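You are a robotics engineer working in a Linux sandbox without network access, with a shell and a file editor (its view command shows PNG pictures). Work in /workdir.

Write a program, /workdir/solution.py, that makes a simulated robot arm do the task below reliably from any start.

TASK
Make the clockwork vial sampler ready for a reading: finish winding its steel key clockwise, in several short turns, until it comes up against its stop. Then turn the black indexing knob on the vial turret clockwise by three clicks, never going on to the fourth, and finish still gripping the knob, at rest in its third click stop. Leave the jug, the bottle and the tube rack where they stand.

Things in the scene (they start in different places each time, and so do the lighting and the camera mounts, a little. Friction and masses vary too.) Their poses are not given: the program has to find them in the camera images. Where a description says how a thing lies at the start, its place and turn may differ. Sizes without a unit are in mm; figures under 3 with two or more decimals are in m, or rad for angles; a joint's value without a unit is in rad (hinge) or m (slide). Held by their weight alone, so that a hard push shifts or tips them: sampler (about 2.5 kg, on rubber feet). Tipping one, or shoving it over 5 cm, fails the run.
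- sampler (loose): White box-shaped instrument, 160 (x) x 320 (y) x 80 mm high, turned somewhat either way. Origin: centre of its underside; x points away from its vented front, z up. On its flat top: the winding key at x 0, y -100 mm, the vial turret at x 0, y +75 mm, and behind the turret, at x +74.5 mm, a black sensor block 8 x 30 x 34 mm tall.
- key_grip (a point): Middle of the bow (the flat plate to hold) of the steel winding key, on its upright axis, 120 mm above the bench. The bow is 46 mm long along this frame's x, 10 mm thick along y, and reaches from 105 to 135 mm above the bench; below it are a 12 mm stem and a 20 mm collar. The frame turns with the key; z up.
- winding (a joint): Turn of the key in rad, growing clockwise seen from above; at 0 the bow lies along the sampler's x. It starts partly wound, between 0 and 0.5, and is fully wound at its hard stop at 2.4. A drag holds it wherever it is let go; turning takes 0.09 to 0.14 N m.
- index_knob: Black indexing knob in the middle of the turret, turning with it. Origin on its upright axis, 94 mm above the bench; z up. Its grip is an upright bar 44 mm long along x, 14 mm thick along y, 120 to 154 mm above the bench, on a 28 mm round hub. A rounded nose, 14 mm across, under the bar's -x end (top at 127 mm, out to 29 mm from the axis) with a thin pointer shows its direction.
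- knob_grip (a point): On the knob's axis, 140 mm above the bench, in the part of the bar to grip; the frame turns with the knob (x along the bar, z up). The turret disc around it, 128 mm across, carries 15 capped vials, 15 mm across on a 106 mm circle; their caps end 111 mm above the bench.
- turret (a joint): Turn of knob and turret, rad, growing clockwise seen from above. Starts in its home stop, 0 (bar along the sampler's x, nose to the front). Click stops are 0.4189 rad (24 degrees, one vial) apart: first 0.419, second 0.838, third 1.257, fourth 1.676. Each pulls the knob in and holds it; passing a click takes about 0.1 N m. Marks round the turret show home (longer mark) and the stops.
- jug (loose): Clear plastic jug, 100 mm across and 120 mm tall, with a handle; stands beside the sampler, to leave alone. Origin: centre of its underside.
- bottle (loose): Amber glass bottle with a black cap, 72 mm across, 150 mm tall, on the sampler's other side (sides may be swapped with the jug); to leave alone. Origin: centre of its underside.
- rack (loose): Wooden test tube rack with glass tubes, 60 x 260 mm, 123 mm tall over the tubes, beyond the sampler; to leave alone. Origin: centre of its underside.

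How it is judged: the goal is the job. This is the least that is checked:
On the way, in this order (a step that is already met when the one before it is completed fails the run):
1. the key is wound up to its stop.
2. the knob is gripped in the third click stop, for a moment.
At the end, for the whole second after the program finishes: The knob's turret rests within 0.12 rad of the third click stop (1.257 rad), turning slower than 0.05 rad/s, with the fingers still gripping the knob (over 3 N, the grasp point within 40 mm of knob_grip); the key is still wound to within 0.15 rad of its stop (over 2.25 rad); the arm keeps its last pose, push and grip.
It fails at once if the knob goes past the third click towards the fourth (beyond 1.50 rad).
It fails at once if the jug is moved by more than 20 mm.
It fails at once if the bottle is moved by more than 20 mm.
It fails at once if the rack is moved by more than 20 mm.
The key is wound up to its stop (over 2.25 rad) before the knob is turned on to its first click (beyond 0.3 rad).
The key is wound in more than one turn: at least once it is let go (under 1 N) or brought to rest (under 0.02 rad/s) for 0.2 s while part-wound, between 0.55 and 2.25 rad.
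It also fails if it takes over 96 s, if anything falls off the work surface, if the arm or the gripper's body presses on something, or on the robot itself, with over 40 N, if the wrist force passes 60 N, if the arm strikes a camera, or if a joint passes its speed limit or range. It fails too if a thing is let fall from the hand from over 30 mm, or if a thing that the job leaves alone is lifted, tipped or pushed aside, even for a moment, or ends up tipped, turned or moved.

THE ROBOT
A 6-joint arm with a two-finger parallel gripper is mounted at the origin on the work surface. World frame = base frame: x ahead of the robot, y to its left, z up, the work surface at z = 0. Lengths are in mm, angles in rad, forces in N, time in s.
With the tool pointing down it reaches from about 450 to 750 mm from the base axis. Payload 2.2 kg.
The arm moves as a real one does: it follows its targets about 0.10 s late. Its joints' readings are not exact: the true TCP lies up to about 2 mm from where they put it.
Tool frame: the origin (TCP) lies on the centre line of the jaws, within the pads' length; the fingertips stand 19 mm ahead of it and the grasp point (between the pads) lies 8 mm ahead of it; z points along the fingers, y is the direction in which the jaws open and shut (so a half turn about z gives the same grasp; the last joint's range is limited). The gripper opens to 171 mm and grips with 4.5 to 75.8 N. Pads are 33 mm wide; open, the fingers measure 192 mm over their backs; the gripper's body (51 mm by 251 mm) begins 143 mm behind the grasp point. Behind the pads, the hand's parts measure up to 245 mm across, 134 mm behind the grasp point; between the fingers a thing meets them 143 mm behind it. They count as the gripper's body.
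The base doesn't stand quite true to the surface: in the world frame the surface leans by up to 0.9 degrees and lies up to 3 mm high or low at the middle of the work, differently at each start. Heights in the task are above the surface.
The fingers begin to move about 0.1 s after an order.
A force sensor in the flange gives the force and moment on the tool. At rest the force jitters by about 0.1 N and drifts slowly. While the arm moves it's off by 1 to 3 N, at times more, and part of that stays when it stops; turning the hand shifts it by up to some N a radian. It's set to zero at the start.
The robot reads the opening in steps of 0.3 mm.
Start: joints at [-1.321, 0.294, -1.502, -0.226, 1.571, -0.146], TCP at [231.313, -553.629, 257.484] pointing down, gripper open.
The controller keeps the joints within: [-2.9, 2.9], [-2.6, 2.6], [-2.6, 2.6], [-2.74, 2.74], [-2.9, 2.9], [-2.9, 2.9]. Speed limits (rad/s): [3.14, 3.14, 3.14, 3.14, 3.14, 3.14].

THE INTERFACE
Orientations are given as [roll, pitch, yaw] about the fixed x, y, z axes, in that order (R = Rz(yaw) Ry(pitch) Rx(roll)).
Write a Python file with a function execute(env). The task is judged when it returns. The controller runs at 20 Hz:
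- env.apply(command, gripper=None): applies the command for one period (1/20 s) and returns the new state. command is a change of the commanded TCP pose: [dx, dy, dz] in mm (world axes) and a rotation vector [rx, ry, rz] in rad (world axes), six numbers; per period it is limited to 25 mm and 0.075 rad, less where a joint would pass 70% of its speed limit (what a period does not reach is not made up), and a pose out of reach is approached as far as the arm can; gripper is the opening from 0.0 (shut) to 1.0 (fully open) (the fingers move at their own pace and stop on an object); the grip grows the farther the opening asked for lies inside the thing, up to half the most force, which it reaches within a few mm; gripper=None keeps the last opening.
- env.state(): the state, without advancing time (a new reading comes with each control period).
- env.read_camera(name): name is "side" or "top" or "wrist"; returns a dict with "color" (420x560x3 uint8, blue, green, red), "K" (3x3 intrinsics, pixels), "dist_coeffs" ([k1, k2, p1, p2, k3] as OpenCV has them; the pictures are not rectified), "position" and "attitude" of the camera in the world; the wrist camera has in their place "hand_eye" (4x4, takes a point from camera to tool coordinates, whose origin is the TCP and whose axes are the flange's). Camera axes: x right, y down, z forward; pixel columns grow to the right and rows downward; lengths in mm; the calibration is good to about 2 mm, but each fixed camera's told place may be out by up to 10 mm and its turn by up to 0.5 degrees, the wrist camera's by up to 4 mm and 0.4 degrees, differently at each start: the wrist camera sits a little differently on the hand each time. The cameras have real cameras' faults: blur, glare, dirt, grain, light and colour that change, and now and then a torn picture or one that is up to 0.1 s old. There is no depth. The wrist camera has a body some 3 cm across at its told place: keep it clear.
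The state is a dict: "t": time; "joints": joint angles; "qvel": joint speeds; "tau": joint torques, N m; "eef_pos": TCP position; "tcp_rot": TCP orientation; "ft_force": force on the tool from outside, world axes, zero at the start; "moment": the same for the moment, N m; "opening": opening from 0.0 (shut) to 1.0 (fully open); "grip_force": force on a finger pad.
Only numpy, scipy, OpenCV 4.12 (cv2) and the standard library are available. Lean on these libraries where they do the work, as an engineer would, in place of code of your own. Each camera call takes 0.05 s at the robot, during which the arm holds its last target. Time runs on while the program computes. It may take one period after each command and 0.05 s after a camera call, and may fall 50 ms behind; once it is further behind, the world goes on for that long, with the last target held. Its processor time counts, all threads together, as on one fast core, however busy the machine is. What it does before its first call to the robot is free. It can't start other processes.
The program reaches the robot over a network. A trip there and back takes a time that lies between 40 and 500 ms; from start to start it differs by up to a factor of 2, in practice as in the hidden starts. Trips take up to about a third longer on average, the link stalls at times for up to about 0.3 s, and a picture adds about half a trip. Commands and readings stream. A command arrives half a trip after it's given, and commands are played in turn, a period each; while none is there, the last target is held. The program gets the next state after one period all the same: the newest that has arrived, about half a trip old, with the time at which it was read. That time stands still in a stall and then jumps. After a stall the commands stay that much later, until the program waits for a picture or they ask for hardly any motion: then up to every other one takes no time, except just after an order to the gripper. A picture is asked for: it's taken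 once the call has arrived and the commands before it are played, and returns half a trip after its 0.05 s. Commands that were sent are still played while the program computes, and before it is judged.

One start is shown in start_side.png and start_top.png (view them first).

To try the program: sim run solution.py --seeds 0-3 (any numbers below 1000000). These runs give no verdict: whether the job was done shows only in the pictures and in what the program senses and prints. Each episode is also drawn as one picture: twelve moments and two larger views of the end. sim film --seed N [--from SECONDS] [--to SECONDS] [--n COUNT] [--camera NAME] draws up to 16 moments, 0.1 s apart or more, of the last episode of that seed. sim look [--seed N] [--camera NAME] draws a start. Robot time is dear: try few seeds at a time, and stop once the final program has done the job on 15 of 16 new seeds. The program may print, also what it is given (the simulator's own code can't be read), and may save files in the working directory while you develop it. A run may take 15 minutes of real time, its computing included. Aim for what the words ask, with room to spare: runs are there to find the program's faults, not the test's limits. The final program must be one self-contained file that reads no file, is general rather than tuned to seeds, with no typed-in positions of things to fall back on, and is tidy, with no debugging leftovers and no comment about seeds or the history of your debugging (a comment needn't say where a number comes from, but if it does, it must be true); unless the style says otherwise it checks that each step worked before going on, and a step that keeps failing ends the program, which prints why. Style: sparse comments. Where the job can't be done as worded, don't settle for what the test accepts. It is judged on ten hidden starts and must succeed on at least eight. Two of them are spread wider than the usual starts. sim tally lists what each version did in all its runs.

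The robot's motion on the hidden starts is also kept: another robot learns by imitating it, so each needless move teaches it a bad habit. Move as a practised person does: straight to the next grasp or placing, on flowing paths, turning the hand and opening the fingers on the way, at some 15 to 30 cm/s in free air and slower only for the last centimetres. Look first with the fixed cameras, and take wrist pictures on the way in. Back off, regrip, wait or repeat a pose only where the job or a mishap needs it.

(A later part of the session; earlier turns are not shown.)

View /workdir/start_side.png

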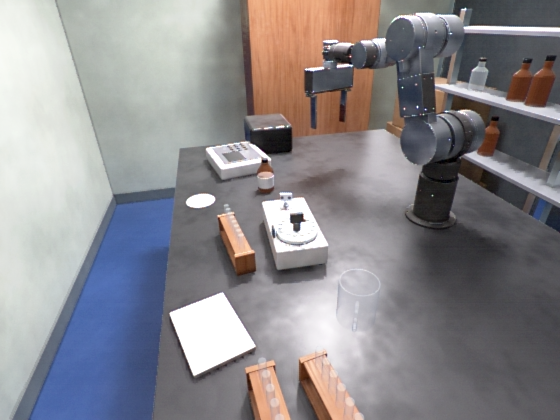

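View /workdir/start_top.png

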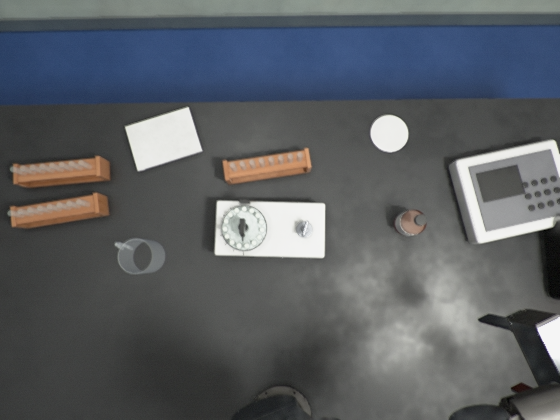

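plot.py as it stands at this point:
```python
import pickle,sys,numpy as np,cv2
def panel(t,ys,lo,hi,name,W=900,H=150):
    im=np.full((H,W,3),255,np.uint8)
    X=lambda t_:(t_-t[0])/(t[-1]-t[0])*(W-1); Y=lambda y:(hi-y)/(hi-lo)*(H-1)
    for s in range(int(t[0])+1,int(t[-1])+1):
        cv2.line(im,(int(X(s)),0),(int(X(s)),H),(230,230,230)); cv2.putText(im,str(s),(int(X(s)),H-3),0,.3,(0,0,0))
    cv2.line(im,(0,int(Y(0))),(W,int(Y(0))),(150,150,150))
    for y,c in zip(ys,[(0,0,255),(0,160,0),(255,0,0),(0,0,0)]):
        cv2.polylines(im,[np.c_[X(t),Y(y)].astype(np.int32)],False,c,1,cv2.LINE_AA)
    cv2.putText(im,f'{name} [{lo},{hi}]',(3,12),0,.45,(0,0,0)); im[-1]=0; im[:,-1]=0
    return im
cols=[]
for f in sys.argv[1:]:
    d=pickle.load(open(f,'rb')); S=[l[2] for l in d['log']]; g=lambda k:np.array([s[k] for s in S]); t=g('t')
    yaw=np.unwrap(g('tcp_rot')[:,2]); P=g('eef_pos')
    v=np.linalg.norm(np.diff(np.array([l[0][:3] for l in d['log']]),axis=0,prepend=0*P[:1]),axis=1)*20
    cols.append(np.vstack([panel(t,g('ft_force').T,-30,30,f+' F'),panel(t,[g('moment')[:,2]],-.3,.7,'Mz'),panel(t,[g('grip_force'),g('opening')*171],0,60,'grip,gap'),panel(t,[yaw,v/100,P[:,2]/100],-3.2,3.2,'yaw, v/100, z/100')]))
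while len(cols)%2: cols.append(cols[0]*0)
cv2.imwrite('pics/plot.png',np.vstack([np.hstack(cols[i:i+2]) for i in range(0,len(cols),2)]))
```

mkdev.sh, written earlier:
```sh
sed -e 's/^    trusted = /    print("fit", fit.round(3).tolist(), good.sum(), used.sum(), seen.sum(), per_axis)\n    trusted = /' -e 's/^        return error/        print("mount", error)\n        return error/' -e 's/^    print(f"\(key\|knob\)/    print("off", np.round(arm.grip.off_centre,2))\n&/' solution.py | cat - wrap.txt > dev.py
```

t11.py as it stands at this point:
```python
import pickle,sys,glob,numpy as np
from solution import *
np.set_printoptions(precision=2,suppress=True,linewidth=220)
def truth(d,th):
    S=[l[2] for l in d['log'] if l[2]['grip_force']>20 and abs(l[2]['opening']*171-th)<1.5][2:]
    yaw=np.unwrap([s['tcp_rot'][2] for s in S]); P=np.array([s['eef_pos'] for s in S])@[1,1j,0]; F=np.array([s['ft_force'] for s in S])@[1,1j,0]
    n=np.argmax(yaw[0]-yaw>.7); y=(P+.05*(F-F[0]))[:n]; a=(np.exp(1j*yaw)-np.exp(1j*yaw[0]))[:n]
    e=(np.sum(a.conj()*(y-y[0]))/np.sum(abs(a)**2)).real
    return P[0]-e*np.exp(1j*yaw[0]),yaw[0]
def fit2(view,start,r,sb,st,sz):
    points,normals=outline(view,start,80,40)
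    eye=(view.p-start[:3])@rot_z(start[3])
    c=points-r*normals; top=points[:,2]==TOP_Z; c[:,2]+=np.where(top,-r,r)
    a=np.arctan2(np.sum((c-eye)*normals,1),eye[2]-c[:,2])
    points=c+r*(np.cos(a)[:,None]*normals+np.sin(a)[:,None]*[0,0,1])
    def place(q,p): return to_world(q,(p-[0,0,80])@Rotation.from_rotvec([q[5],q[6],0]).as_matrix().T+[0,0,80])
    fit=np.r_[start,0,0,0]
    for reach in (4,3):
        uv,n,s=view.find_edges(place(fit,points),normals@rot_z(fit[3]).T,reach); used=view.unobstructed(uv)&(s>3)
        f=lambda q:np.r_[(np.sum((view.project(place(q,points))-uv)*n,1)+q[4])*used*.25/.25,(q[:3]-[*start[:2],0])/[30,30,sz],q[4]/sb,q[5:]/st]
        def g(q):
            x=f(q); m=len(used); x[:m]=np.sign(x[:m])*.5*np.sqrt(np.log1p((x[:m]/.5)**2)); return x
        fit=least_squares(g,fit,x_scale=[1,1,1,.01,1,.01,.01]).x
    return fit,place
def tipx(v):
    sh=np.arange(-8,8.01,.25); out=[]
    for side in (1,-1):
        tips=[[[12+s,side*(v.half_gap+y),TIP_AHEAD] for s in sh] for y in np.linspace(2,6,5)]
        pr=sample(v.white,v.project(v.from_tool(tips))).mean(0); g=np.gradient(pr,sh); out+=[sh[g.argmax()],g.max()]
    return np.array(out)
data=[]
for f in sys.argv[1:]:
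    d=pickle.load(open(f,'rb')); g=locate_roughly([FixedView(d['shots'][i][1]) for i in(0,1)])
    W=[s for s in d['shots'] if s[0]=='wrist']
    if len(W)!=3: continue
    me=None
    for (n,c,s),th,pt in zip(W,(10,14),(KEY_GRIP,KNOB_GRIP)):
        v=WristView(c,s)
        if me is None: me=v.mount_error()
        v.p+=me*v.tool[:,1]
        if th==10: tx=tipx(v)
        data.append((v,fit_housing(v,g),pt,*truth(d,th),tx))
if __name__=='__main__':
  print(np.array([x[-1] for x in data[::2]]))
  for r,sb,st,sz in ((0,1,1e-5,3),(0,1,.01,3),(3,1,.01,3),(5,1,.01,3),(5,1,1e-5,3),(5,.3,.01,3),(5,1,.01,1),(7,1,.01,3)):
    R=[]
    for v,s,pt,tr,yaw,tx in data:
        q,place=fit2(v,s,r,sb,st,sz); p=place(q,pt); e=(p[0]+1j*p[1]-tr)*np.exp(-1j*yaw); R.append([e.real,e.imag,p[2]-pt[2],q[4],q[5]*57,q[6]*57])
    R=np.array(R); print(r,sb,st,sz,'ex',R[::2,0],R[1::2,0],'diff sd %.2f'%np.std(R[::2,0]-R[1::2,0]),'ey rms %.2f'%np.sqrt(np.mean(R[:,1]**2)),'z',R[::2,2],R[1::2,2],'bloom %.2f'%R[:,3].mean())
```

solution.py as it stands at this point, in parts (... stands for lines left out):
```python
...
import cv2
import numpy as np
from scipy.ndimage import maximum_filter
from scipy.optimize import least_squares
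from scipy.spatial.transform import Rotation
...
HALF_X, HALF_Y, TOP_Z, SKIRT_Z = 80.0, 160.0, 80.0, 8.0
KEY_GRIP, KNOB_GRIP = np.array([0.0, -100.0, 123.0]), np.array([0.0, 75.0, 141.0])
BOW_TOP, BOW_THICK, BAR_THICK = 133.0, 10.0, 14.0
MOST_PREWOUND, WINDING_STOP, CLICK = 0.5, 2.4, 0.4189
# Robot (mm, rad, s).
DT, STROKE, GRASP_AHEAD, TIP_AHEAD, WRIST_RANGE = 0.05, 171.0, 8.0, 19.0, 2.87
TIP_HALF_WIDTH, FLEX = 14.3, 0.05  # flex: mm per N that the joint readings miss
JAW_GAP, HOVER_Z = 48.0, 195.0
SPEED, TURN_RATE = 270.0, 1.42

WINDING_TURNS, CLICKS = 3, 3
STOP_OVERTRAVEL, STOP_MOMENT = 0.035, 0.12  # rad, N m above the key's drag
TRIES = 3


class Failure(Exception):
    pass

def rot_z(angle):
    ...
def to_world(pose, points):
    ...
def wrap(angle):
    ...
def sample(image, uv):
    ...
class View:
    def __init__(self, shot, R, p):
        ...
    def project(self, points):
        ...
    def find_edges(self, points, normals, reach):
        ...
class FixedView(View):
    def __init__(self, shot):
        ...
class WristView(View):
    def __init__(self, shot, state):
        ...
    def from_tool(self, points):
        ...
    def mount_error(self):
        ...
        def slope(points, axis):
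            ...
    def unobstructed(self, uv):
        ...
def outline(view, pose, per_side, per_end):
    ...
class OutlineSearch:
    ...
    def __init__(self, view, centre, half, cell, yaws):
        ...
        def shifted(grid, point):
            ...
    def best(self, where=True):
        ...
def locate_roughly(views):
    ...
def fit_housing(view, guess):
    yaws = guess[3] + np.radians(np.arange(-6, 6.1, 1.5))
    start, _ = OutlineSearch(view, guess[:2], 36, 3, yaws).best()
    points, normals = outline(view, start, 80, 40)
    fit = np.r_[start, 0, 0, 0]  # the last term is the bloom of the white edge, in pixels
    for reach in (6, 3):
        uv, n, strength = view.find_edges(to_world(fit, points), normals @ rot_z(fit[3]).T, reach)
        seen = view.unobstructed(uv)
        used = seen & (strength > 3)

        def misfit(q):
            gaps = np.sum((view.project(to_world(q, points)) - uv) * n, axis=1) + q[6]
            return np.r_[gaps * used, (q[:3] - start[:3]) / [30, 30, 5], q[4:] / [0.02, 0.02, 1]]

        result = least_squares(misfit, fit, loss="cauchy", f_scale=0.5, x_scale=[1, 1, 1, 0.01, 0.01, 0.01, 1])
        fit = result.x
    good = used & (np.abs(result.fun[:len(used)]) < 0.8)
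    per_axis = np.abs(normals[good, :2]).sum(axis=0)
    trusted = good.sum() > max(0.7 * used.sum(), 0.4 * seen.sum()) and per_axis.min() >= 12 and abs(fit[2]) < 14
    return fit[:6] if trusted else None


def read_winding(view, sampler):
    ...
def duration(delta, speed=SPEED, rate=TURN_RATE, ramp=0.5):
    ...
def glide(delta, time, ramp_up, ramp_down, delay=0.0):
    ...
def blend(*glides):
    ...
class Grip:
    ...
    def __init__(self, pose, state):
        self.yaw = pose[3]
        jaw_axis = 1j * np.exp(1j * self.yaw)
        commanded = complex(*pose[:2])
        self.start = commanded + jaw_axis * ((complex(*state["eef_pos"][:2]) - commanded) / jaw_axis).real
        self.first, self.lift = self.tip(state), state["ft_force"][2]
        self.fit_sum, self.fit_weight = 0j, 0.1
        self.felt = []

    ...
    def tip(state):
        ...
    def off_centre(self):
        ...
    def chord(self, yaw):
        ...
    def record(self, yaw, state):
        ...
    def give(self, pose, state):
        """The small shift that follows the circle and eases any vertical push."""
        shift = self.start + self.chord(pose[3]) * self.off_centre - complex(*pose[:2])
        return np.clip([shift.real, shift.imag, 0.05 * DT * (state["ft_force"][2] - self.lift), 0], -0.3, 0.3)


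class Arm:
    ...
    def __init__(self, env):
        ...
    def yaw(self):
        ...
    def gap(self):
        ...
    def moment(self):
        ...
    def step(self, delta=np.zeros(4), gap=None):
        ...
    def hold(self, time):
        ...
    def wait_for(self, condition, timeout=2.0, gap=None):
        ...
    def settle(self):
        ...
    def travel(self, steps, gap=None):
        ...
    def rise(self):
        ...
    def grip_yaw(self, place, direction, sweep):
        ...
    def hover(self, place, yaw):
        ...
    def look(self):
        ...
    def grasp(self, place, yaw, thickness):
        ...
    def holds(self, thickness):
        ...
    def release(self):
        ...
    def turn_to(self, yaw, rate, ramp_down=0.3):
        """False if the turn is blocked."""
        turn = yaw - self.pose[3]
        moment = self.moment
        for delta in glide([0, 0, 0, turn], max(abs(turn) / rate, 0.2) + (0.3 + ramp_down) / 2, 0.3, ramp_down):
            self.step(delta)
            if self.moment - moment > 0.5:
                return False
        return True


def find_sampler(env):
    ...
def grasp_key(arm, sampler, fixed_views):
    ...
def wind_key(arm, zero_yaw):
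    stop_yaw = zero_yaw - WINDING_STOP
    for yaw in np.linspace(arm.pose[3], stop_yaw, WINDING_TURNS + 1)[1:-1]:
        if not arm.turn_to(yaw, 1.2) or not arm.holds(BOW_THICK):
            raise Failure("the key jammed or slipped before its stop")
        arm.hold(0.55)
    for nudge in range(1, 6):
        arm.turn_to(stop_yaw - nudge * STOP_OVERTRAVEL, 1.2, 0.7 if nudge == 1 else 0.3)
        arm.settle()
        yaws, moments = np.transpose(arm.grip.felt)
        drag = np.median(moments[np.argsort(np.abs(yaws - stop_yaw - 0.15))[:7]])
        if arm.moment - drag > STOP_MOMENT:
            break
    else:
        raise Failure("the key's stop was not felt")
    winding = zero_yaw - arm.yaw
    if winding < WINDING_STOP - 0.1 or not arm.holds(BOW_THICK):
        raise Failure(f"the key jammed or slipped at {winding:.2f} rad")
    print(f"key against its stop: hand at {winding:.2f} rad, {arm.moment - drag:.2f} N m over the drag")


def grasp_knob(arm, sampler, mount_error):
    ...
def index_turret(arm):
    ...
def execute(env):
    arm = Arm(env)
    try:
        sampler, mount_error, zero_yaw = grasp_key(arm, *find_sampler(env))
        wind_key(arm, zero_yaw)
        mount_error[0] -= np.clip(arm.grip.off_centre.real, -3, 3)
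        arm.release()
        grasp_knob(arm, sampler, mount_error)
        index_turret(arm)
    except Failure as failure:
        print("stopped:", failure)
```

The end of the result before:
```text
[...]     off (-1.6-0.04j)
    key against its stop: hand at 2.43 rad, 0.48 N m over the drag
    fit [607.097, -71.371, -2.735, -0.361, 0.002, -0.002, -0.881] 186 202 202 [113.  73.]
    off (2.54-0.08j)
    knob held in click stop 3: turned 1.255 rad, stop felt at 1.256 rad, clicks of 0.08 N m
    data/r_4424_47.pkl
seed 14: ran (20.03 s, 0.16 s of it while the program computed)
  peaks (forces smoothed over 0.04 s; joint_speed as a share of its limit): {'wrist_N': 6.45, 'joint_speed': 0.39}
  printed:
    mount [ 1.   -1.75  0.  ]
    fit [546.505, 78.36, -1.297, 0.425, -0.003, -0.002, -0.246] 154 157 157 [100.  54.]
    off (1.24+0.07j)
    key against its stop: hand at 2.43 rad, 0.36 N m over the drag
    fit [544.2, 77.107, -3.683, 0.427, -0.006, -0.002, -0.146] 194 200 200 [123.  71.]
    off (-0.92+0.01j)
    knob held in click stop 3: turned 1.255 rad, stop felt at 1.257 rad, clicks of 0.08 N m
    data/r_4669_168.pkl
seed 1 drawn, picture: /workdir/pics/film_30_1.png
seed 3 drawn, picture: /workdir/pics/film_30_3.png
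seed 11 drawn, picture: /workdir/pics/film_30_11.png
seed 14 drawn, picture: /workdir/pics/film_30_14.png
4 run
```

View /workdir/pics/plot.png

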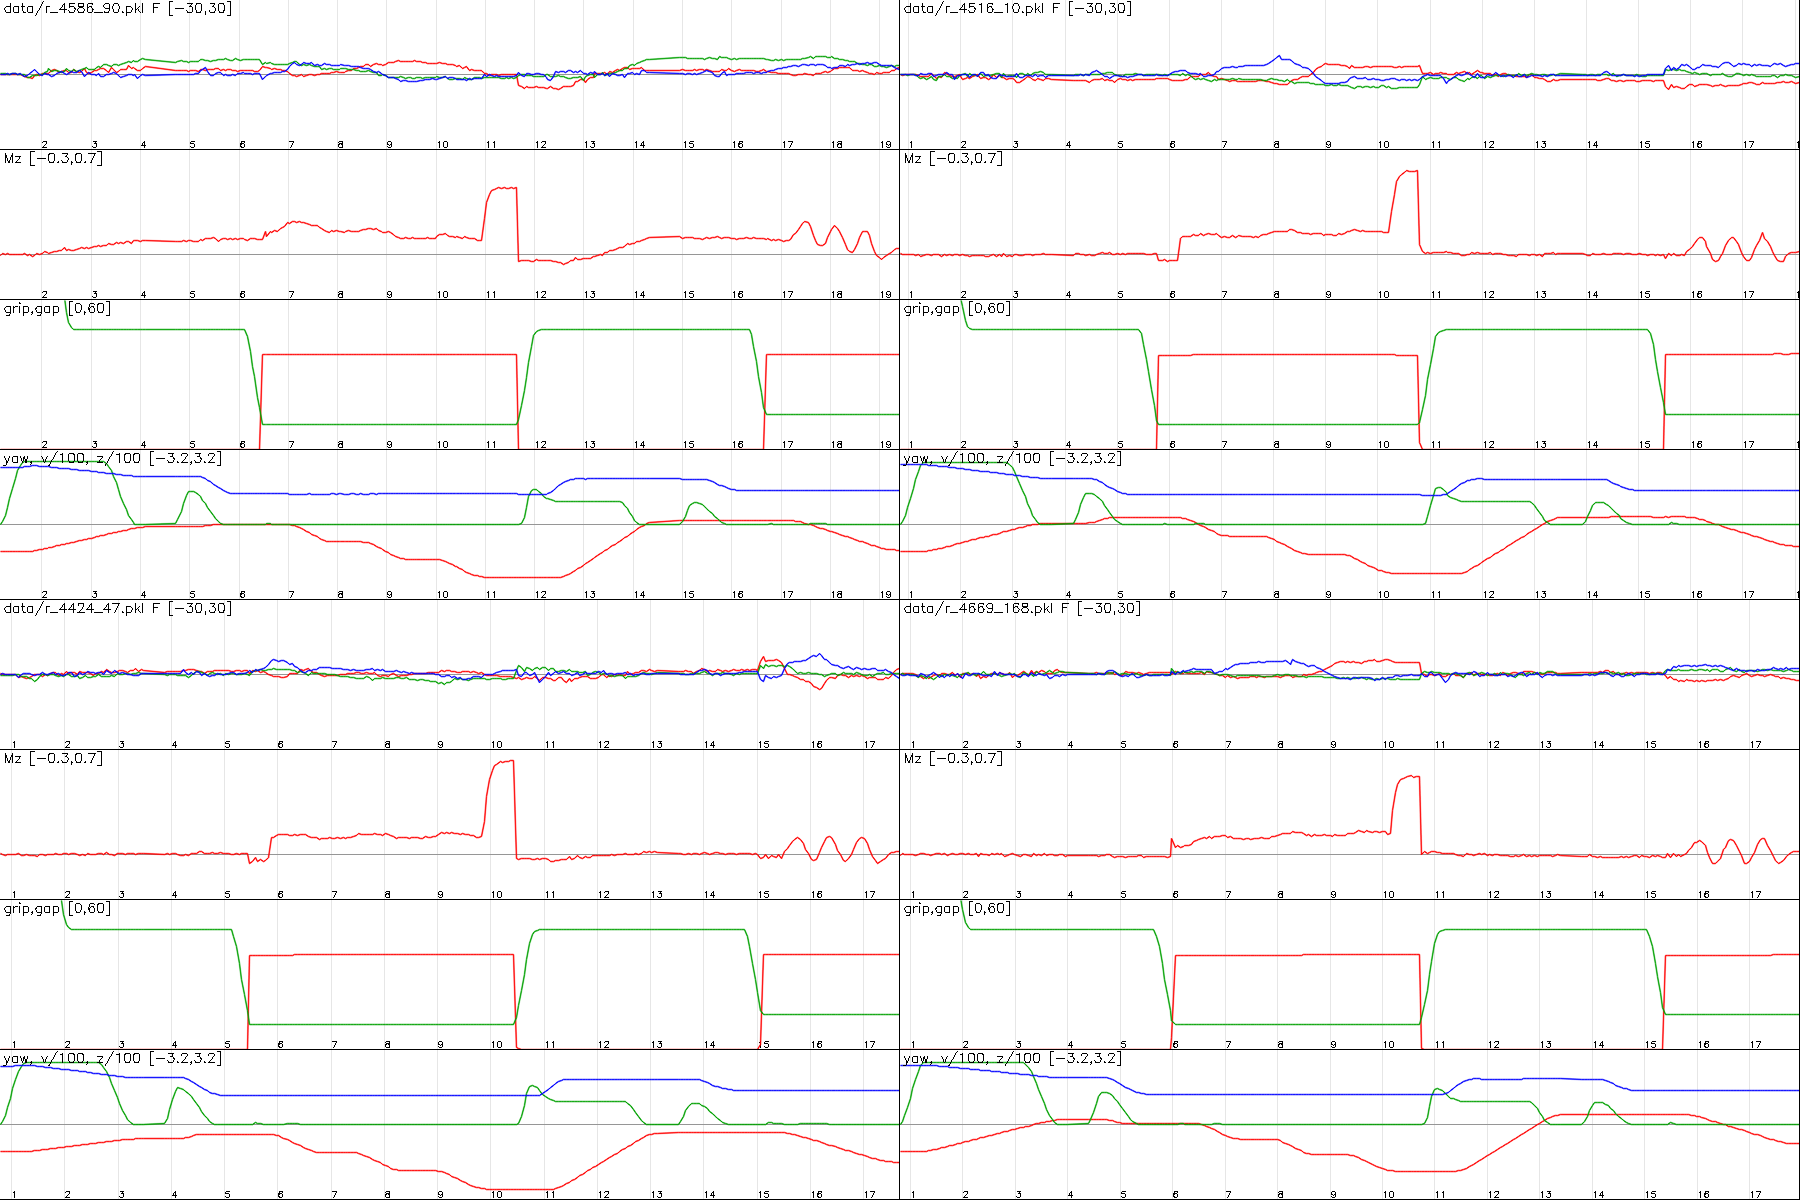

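```bash
cd /workdir; python3 - <<'E'
s=open('solution.py').read()
def rep(a,b):
    global s
    assert a in s,a
    s=s.replace(a,b)
rep("""        mount_error[0] -= np.clip(arm.grip.off_centre.real, -3, 3)
        arm.release()
""","")
rep("""over the drag")
""","""over the drag")
    arm.release()
""")
rep("0.035, 0.12","0.03, 0.12")
i=s.index("        def misfit(q)"); j=s.index("    per_axis =")
s=s[:i]+'''        def gaps(q):
            return np.sum((view.project(to_world(q, points)) - uv) * n, axis=1) + q[6]

        def misfit(q):
            d = gaps(q)[used]
            cauchy = 0.5 * np.sign(d) * np.sqrt(np.log1p((d / 0.5) ** 2))
            return np.r_[cauchy, (q[:3] - start[:3]) / [30, 30, 3], q[4:] / [0.01, 0.01, 1]]

        fit = least_squares(misfit, fit, x_scale=[1, 1, 1, 0.01, 0.01, 0.01, 1], max_nfev=40).x
    good = used & (np.abs(gaps(fit)) < 0.8)
'''+s[j:]
open('solution.py','w').write(s)
E
cat > t12.py <<'E'
import sys,time; from t11 import *
for v,s,pt,tr,yaw,tx in data:
    p=to_world(s,pt); e=(p[0]+1j*p[1]-tr)*np.exp(-1j*yaw); print(np.round(e,1),np.round(p[2]-pt[2],1))
E
sed -i 's/v.p+=me\*v.tool\[:,1\]/v.p+=v.tool@me/' t11.py; python3 t12.py old/r_4586* old/r_4546* old2/r_* data/r_4669* | paste - -
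time (for s in $(seq 100 159); do f=$(sim look --seed $s --camera top | grep -o '/workdir.*png'); mv $f data/look_$s.png; done)
cat > t13.py <<'E'
import pickle,glob
from solution import *
c=pickle.load(open(glob.glob('data/p1_*')[0],'rb'))['top']
for s in range(100,160):
    im=cv2.imread(f'data/look_{s}.png'); c['color']=cv2.resize(im,(560,420)); p=locate_roughly([FixedView(c)])
    if p is None: print(s,None); continue
    k=to_world(p,KEY_GRIP); r=np.hypot(*k[:2]); print(s,p[[0,1]].round(),p[3].round(2),'r',r.round(),'a',round(np.arctan2(k[1],k[0])-np.arcsin(87.3/r)-p[3],2))
E
python3 t13.py | paste - -
```

```text
(-1+0.3j) -0.4	(-2.3+0.3j) -2.0
(0.6+0.1j) -1.4	(0.1-0.1j) -2.2
(-0.6-1j) -2.8	(0.1-1.8j) -1.8
(1.6-0.1j) -2.0	(1.6-0.6j) -3.7
0.9j 1.3	(-0.1+0.5j) 0.4
(0.1-0.1j) -1.1	(-0.5-0j) -1.5
(1-0.5j) -0.9	(0.3-0.9j) -2.9
100 [514. 126.] 0.16 r 530.0 a -0.27	101 [ 550. -132.] -0.37 r 561.0 a -0.2
102 [592. -48.] -0.16 r 595.0 a -0.24	103 [ 454. -126.] 0.26 r 529.0 a -0.86
104 [574. -12.] -0.21 r 564.0 a -0.14	105 [568. 132.] 0.0 r 569.0 a -0.1
106 [ 460. -108.] -0.21 r 485.0 a -0.41	107 [502. 126.] 0.37 r 539.0 a -0.47
108 [430.  48.] -0.42 r 392.0 a 0.08	109 [442. 108.] 0.16 r 458.0 a -0.33
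110 [640. -12.] 0.26 r 675.0 a -0.55	111 [568. -18.] 0.42 r 618.0 a -0.74
112 [568. -18.] -0.84 r 501.0 a 0.49	113 [ 562. -126.] 0.31 r 633.0 a -0.81
114 [562.  48.] 0.21 r 585.0 a -0.44	115 [496.   0.] 0.47 r 549.0 a -0.79
116 [574. 102.] 0.1 r 584.0 a -0.25	117 [454.  12.] 0.21 r 482.0 a -0.57
118 [490.  72.] -0.26 r 465.0 a 0.02	119 [694.  78.] 0.0 r 694.0 a -0.16
120 [ 466. -114.] -0.16 r 498.0 a -0.46	121 [562. -48.] 0.21 r 601.0 a -0.6
122 [598. -18.] -0.26 r 583.0 a -0.09	123 [544. -12.] -0.42 r 514.0 a 0.05
124 [658. -30.] 0.0 r 671.0 a -0.33	125 [514. -96.] -0.79 r 474.0 a 0.24
126 [460. 174.] 0.84 r 545.0 a -0.8	127 [544. -78.] 0.16 r 587.0 a -0.61
128 [682. 126.] 0.1 r 693.0 a -0.19	129 [472. -24.] 0.63 r 541.0 a -0.99
130 [586. -54.] -0.42 r 564.0 a 0.0	131 [442.  48.] 0.05 r 450.0 a -0.36
132 [532.  66.] 0.05 r 538.0 a -0.28	133 [646.  48.] -0.05 r 643.0 a -0.16
134 [466.  18.] -0.1 r 463.0 a -0.26	135 [472. -78.] 0.26 r 528.0 a -0.77
136 [622.  72.] -0.21 r 602.0 a 0.02	137 [646.  66.] 0.21 r 668.0 a -0.39
138 [514. 168.] 0.1 r 529.0 a -0.14	139 [586. -30.] 0.0 r 600.0 a -0.36
140 [544. 132.] -0.31 r 514.0 a 0.22	141 [514. 156.] -0.26 r 492.0 a 0.2
142 [556.  42.] 0.05 r 564.0 a -0.31	143 [538.  42.] 0.26 r 567.0 a -0.51
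144 [592. -48.] -0.58 r 553.0 a 0.18	145 [550.  30.] -0.42 r 513.0 a 0.13
146 [532.   0.] -0.47 r 495.0 a 0.11	147 [604.   0.] -0.37 r 576.0 a 0.05
148 [478. -90.] 0.26 r 537.0 a -0.78	149 [538. -66.] -0.21 r 543.0 a -0.26
150 [502.  12.] 0.0 r 510.0 a -0.35	151 [ 448. -114.] -0.42 r 456.0 a -0.24
152 [ 586. -144.] -0.47 r 589.0 a -0.08	153 [652. -48.] 0.16 r 684.0 a -0.5
154 [556. 120.] 0.26 r 582.0 a -0.37	155 [406. 180.] 0.47 r 460.0 a -0.46
156 [526.  24.] 0.26 r 557.0 a -0.55	157 [496.  72.] -0.26 r 471.0 a 0.02
158 [460. -54.] -0.26 r 459.0 a -0.26	159 [604. -60.] -0.47 r 578.0 a 0.06

real	2m2.231s
user	0m1.381s
sys	0m0.318s
```

```bash
cd /workdir; mv data/r_* old2/; sh mkdev.sh; sim run dev.py --seeds 112,125,108,128,126,155 | tee out.txt; python3 plot.py $(grep -o 'data/r_.*pkl' out.txt)
```

View /workdir/pics/plot.png

```text
seed 112: ran (19.15 s, 0.18 s of it while the program computed)
  peaks (forces smoothed over 0.04 s; joint_speed as a share of its limit): {'wrist_N': 18.34, 'joint_speed': 0.48}
  printed:
    mount [-1.25 -3.75  0.  ]
    fit [552.992, -32.08, -2.118, -0.804, -0.003, -0.009, -0.741] 192 192 202 [133.  59.]
    off (-0.35+0.04j)
    key against its stop: hand at 2.43 rad, 0.27 N m over the drag
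    fit [554.439, -31.765, -2.311, -0.802, 0.003, -0.006, -0.491] 193 201 201 [120.  73.]
    off (1.96+0.06j)
    knob held in click stop 3: turned 1.255 rad, stop felt at 1.269 rad, clicks of 0.08 N m
    data/r_4347_25.pkl
seed 125: ran (20.57 s, 0.18 s of it while the program computed)
  peaks (forces smoothed over 0.04 s; joint_speed as a share of its limit): {'wrist_N': 11.55, 'joint_speed': 0.39}
  printed:
    mount [-1.  -2.5  0. ]
    fit [497.84, -98.781, -0.257, -0.77, 0.004, 0.0, -0.748] 134 141 151 [85. 49.]
    off (0.2+0.03j)
    key against its stop: hand at 2.43 rad, 0.29 N m over the drag
    fit [497.092, -97.788, -3.731, -0.77, 0.01, 0.0, -0.126] 195 197 199 [124.  71.]
    off (-0.43+0.14j)
    knob held in click stop 3: turned 1.254 rad, stop felt at 1.262 rad, clicks of 0.08 N m
    data/r_4461_82.pkl
seed 108: ran (21.05 s, 0.17 s of it while the program computed)
  peaks (forces smoothed over 0.04 s; joint_speed as a share of its limit): {'wrist_N': 16.33, 'joint_speed': 0.38}
  printed:
    mount [ 1.   -0.75  0.  ]
    fit [454.615, 40.422, -1.066, -0.353, 0.002, -0.003, -0.79] 153 154 154 [99. 54.]
    off (0.89+0.05j)
    key against its stop: hand at 2.43 rad, 0.38 N m over the drag
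    fit [453.387, 41.353, -3.31, -0.353, 0.014, -0.004, -0.355] 201 201 201 [130.  71.]
    off (1.07-0.02j)
    knob held in click stop 3: turned 1.256 rad, stop felt at 1.255 rad, clicks of 0.08 N m
    data/r_4588_-37.pkl
seed 128: ran (22.52 s, 0.17 s of it while the program computed)
  peaks (forces smoothed over 0.04 s; joint_speed as a share of its limit): {'wrist_N': 9.59, 'joint_speed': 0.39}
  printed:
    mount [-3. -3.  0.]
    fit [659.443, 109.139, -0.251, 0.135, 0.002, 0.001, -0.37] 130 138 144 [78. 52.]
    off (0.82-0.01j)
    key against its stop: hand at 2.43 rad, 0.36 N m over the drag
    fit [657.883, 109.748, -1.09, 0.135, 0.008, 0.004, -0.519] 189 189 197 [118.  71.]
    off (1.32-0.05j)
    knob held in click stop 3: turned 1.255 rad, stop felt at 1.258 rad, clicks of 0.08 N m
    data/r_4937_52.pkl
seed 126: ran (21.28 s, 0.16 s of it while the program computed)
  peaks (forces smoothed over 0.04 s; joint_speed as a share of its limit): {'wrist_N': 15.63, 'joint_speed': 0.4}
  printed:
    mount [-0.25 -0.5   0.  ]
    fit [442.101, 164.343, -2.912, 0.858, -0.012, 0.005, -0.256] 143 147 158 [86. 57.]
    off (1.8+0.02j)
    key against its stop: hand at 2.43 rad, 0.26 N m over the drag
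    fit [440.625, 164.647, -5.073, 0.858, -0.005, 0.005, 0.091] 194 201 201 [123.  71.]
    off (0.46-0.01j)
    knob held in click stop 3: turned 1.254 rad, stop felt at 1.261 rad, clicks of 0.08 N m
    data/r_4649_138.pkl
seed 155: ran (20.22 s, 0.16 s of it while the program computed)
  peaks (forces smoothed over 0.04 s; joint_speed as a share of its limit): {'wrist_N': 6.73, 'joint_speed': 0.38}
  printed:
    mount [-0.25 -1.    0.  ]
    fit [424.419, 146.085, 0.155, 0.501, 0.004, 0.002, -0.442] 137 146 146 [90. 47.]
    off (-1.22-0.01j)
    key against its stop: hand at 2.43 rad, 0.33 N m over the drag
    fit [423.631, 144.577, -2.389, 0.504, 0.008, 0.006, -0.035] 191 191 199 [121.  70.]
    off (-1.64+0.02j)
    knob held in click stop 3: turned 1.256 rad, stop felt at 1.259 rad, clicks of 0.08 N m
    data/r_4847_54.pkl
seed 108 drawn, picture: /workdir/pics/film_36_108.png
seed 112 drawn, picture: /workdir/pics/film_36_112.png
seed 125 drawn, picture: /workdir/pics/film_36_125.png
seed 126 drawn, picture: /workdir/pics/film_36_126.png
seed 128 drawn, picture: /workdir/pics/film_36_128.png
seed 155 drawn, picture: /workdir/pics/film_36_155.png
6 run
```

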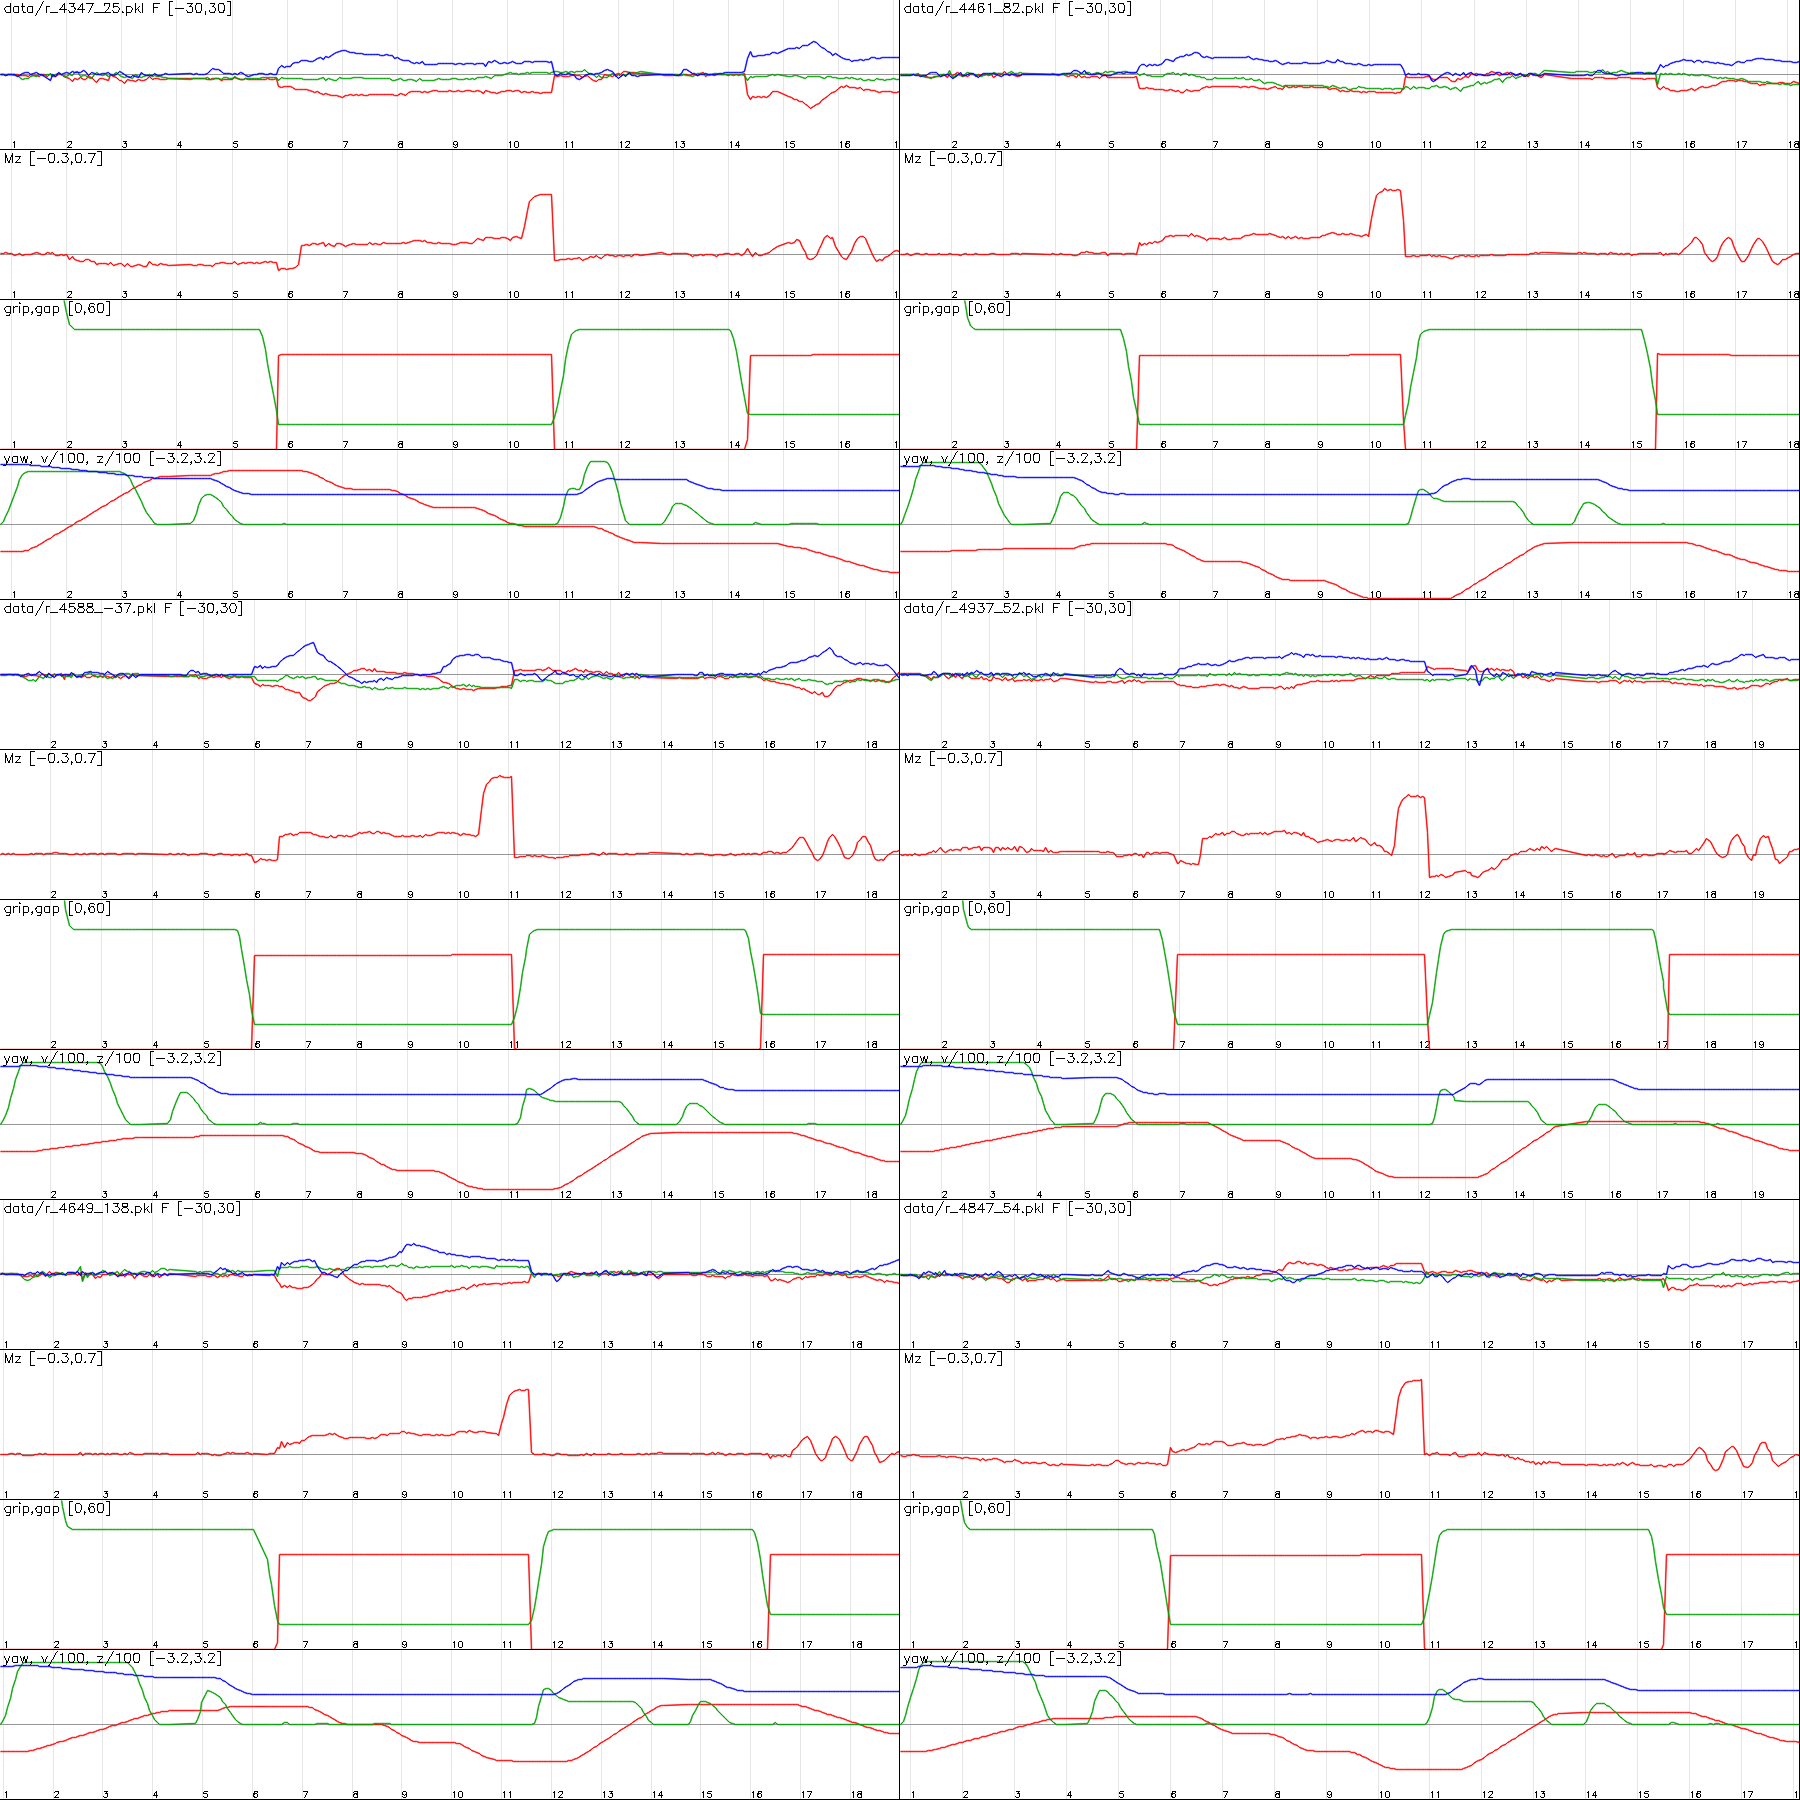

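```bash
cd /workdir; python3 - <<'E'
s=open('solution.py').read()
def rep(a,b):
    global s
    assert a in s,a
    s=s.replace(a,b)
rep('self.first, self.lift = self.tip(state), state["ft_force"][2]','self.first = self.tip(state)')
rep('(state["ft_force"][2] - self.lift)','state["ft_force"][2]')
rep("moment > 0.5:","moment > 0.6:")
i=s.index("    per_axis ="); j=s.index("    return fit[:6]")
s=s[:i]+'''    good_per_axis, used_per_axis = (np.abs(normals[m, :2]).sum(axis=0) for m in (good, used))
    trusted = np.all(good_per_axis >= np.maximum([30, 12], 0.6 * used_per_axis)) and abs(fit[2]) < 14
'''+s[j:]
rep('''        seen = view.unobstructed(uv)
        used = seen & (strength > 3)''','''        used = view.unobstructed(uv) & (strength > 3)''')
open('solution.py','w').write(s)
E
sed -i 's/good.sum(), used.sum(), seen.sum(), per_axis/good_per_axis, used_per_axis/' mkdev.sh
cat > check.py <<'E'
import pickle,sys,solution
from solution import *
def after(view,sampler):
    centre = to_world(sampler, np.array([*KEY_GRIP[:2], BOW_TOP]))
    along, across = np.meshgrid(np.arange(-17, 17.1), np.arange(-8, 8.1, 0.5), indexing="ij")
    strip = np.dstack([along, across, 0 * along]); W=np.arange(1.8,2.9,.01); sh=[]
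    for w in W:
        sl = np.diff(sample(view.grey, view.project(to_world([*centre, sampler[3] - w], strip))), axis=1); sl/=np.sqrt(abs(sl)+1); sh.append(np.sum(sl.mean(0)**2))
    return W[np.argmax(sh)]
ims=[]
for f in sys.argv[1:]:
    d=pickle.load(open(f,'rb')); S=[l[2] for l in d['log']]
    K=[s for s in S if s['grip_force']>20 and s['opening']*171<12]
    t=np.array([s['t'] for s in K]); y=np.unwrap([s['tcp_rot'][2] for s in K]); still=np.array([abs(s['qvel'][5])<.02 for s in K])&(y[0]-y>.3)&(y-y[-1]>.3)
    rests=[];t0=None
    for i,b in enumerate(still):
        if b and t0 is None: t0=t[i]
        if not b and t0 is not None: rests.append(round(t[i-1]-t0,2)); t0=None
    g=locate_roughly([FixedView(d['shots'][i][1]) for i in(0,1)]); W=[s for s in d['shots'] if s[0]=='wrist']
    v0=WristView(*W[0][1:]); me=v0.mount_error(); v0.p+=v0.tool@me; p0=fit_housing(v0,g)
    v=WristView(*W[-2][1:]); v.p+=v.tool@me; p=fit_housing(v,g)
    q=np.array([s['joints'] for s in S])
    print(f,'pics',len(W)-1,'rough err',(g-p0[:4])[[0,1,3]].round(2),'w0 %.2f'%read_winding(v0,p0),'rests',[float(r) for r in rests],'key after %.2f'%after(v,p),'shift',(p-p0)[:2].round(1),'q6 %.2f %.2f'%(q[:,5].min(),q[:,5].max()),'end grip %.0f v %.3f'%(W[-1][2]['grip_force'],W[-1][2]['qvel'][5]))
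    ims.append(cv2.resize(W[-1][1]['color'][10:310,150:420],None,fx=1.6,fy=1.6))
while len(ims)%4: ims.append(ims[0]*0)
cv2.imwrite('pics/ends.png',np.vstack([np.hstack(ims[i:i+4]) for i in range(0,len(ims),4)]))
E
python3 check.py data/r_*
cat > t14.py <<'E'
import pickle,glob
from solution import *
rng=np.random.default_rng(0); R={}
for f in glob.glob('data/r_*')+glob.glob('old2/r_*')[:5]:
    d=pickle.load(open(f,'rb')); n,c,s=d['shots'][2]; g=locate_roughly([FixedView(d['shots'][i][1]) for i in(0,1)])
    def run(im,g):
        v=WristView({**c,'color':np.clip(im,0,255).astype(np.uint8)},s); v.p+=v.tool@v.mount_error(); p=fit_housing(v,g)
        return None if p is None else np.r_[to_world(p,KEY_GRIP),p[3],read_winding(v,p)]
    im=c['color'].astype(float); ref=run(im,g); yy,xx=np.mgrid[:420,:560]
    for k in range(4):
        gl=260*np.exp(-((xx-rng.uniform(120,400))**2+(yy-rng.uniform(130,300))**2)/2/80**2)[...,None]
        torn=im.copy(); r=rng.integers(150,290); torn[r:]=np.roll(torn[r:],rng.integers(-15,15),1); a=rng.uniform(0,7)
        for name,i2,g2 in (('glare',im+gl,g),('noise',im*.6+rng.normal(0,22,im.shape),g),('torn',torn,g),('off30',im,g+[30*np.cos(a),30*np.sin(a),0,.06]),('off80',im,g+[80*np.cos(a),80*np.sin(a),0,0])):
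            o=run(i2,g2); R.setdefault(name,[]).append(None if o is None else [np.hypot(*(o-ref)[:2]),*abs(o-ref)[2:]])
for k,v in R.items():
    a=np.array([x for x in v if x is not None]); print(k,'accepted',len(a),'/',len(v),'max err xy,z,yaw,w',a.max(0).round(3) if len(a) else '', np.median(a,0).round(2) if len(a) else '')
E
python3 t14.py
```

View /workdir/pics/film_36_112.png

```text
data/r_4347_25.pkl pics 2 rough err [ 0.54  0.69 -0.  ] w0 0.03 rests [0.44, 0.45] key after 2.41 shift [1.5 0.3] q6 -2.69 1.94 end grip 38 v -0.001
data/r_4461_82.pkl pics 2 rough err [-7.84 -0.3  -0.01] w0 0.06 rests [0.44, 0.45] key after 2.42 shift [-0.8  1. ] q6 -0.15 2.63 end grip 38 v -0.002
data/r_4588_-37.pkl pics 2 rough err [2.23 1.28 0.04] w0 0.10 rests [0.44, 0.41] key after 2.42 shift [-1.3  0.9] q6 -0.15 2.45 end grip 38 v 0.002
data/r_4649_138.pkl pics 2 rough err [-2.31 -4.55 -0.02] w0 0.07 rests [0.4, 0.45] key after 2.39 shift [-1.5  0.4] q6 -0.76 1.59 end grip 38 v 0.001
data/r_4847_54.pkl pics 2 rough err [8.11 1.38 0.02] w0 0.14 rests [0.43, 0.4] key after 2.43 shift [-0.8 -1.5] q6 -0.42 1.87 end grip 38 v 0.003
data/r_4937_52.pkl pics 2 rough err [-1.44  3.23  0.02] w0 0.03 rests [0.45, 0.46] key after 2.40 shift [-1.6  0.6] q6 -0.22 2.18 end grip 38 v 0.003
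glare accepted 41 / 44 max err xy,z,yaw,w [8.207 2.757 0.011 0.47 ] [2.36 0.74 0.   0.05]
noise accepted 44 / 44 max err xy,z,yaw,w [1.463 0.553 0.003 0.31 ] [0.32 0.11 0.   0.01]
torn accepted 41 / 44 max err xy,z,yaw,w [1.7872e+01 3.7610e+00 1.6000e-02 3.7000e-01] [1.75 0.15 0.   0.01]
off30 accepted 44 / 44 max err xy,z,yaw,w [0.149 0.147 0.001 0.01 ] [0.04 0.03 0.   0.  ]
off80 accepted 3 / 44 max err xy,z,yaw,w [7.4695e+01 1.0490e+00 1.0000e-03 4.6000e-01] [67.74  0.82  0.    0.45]
```

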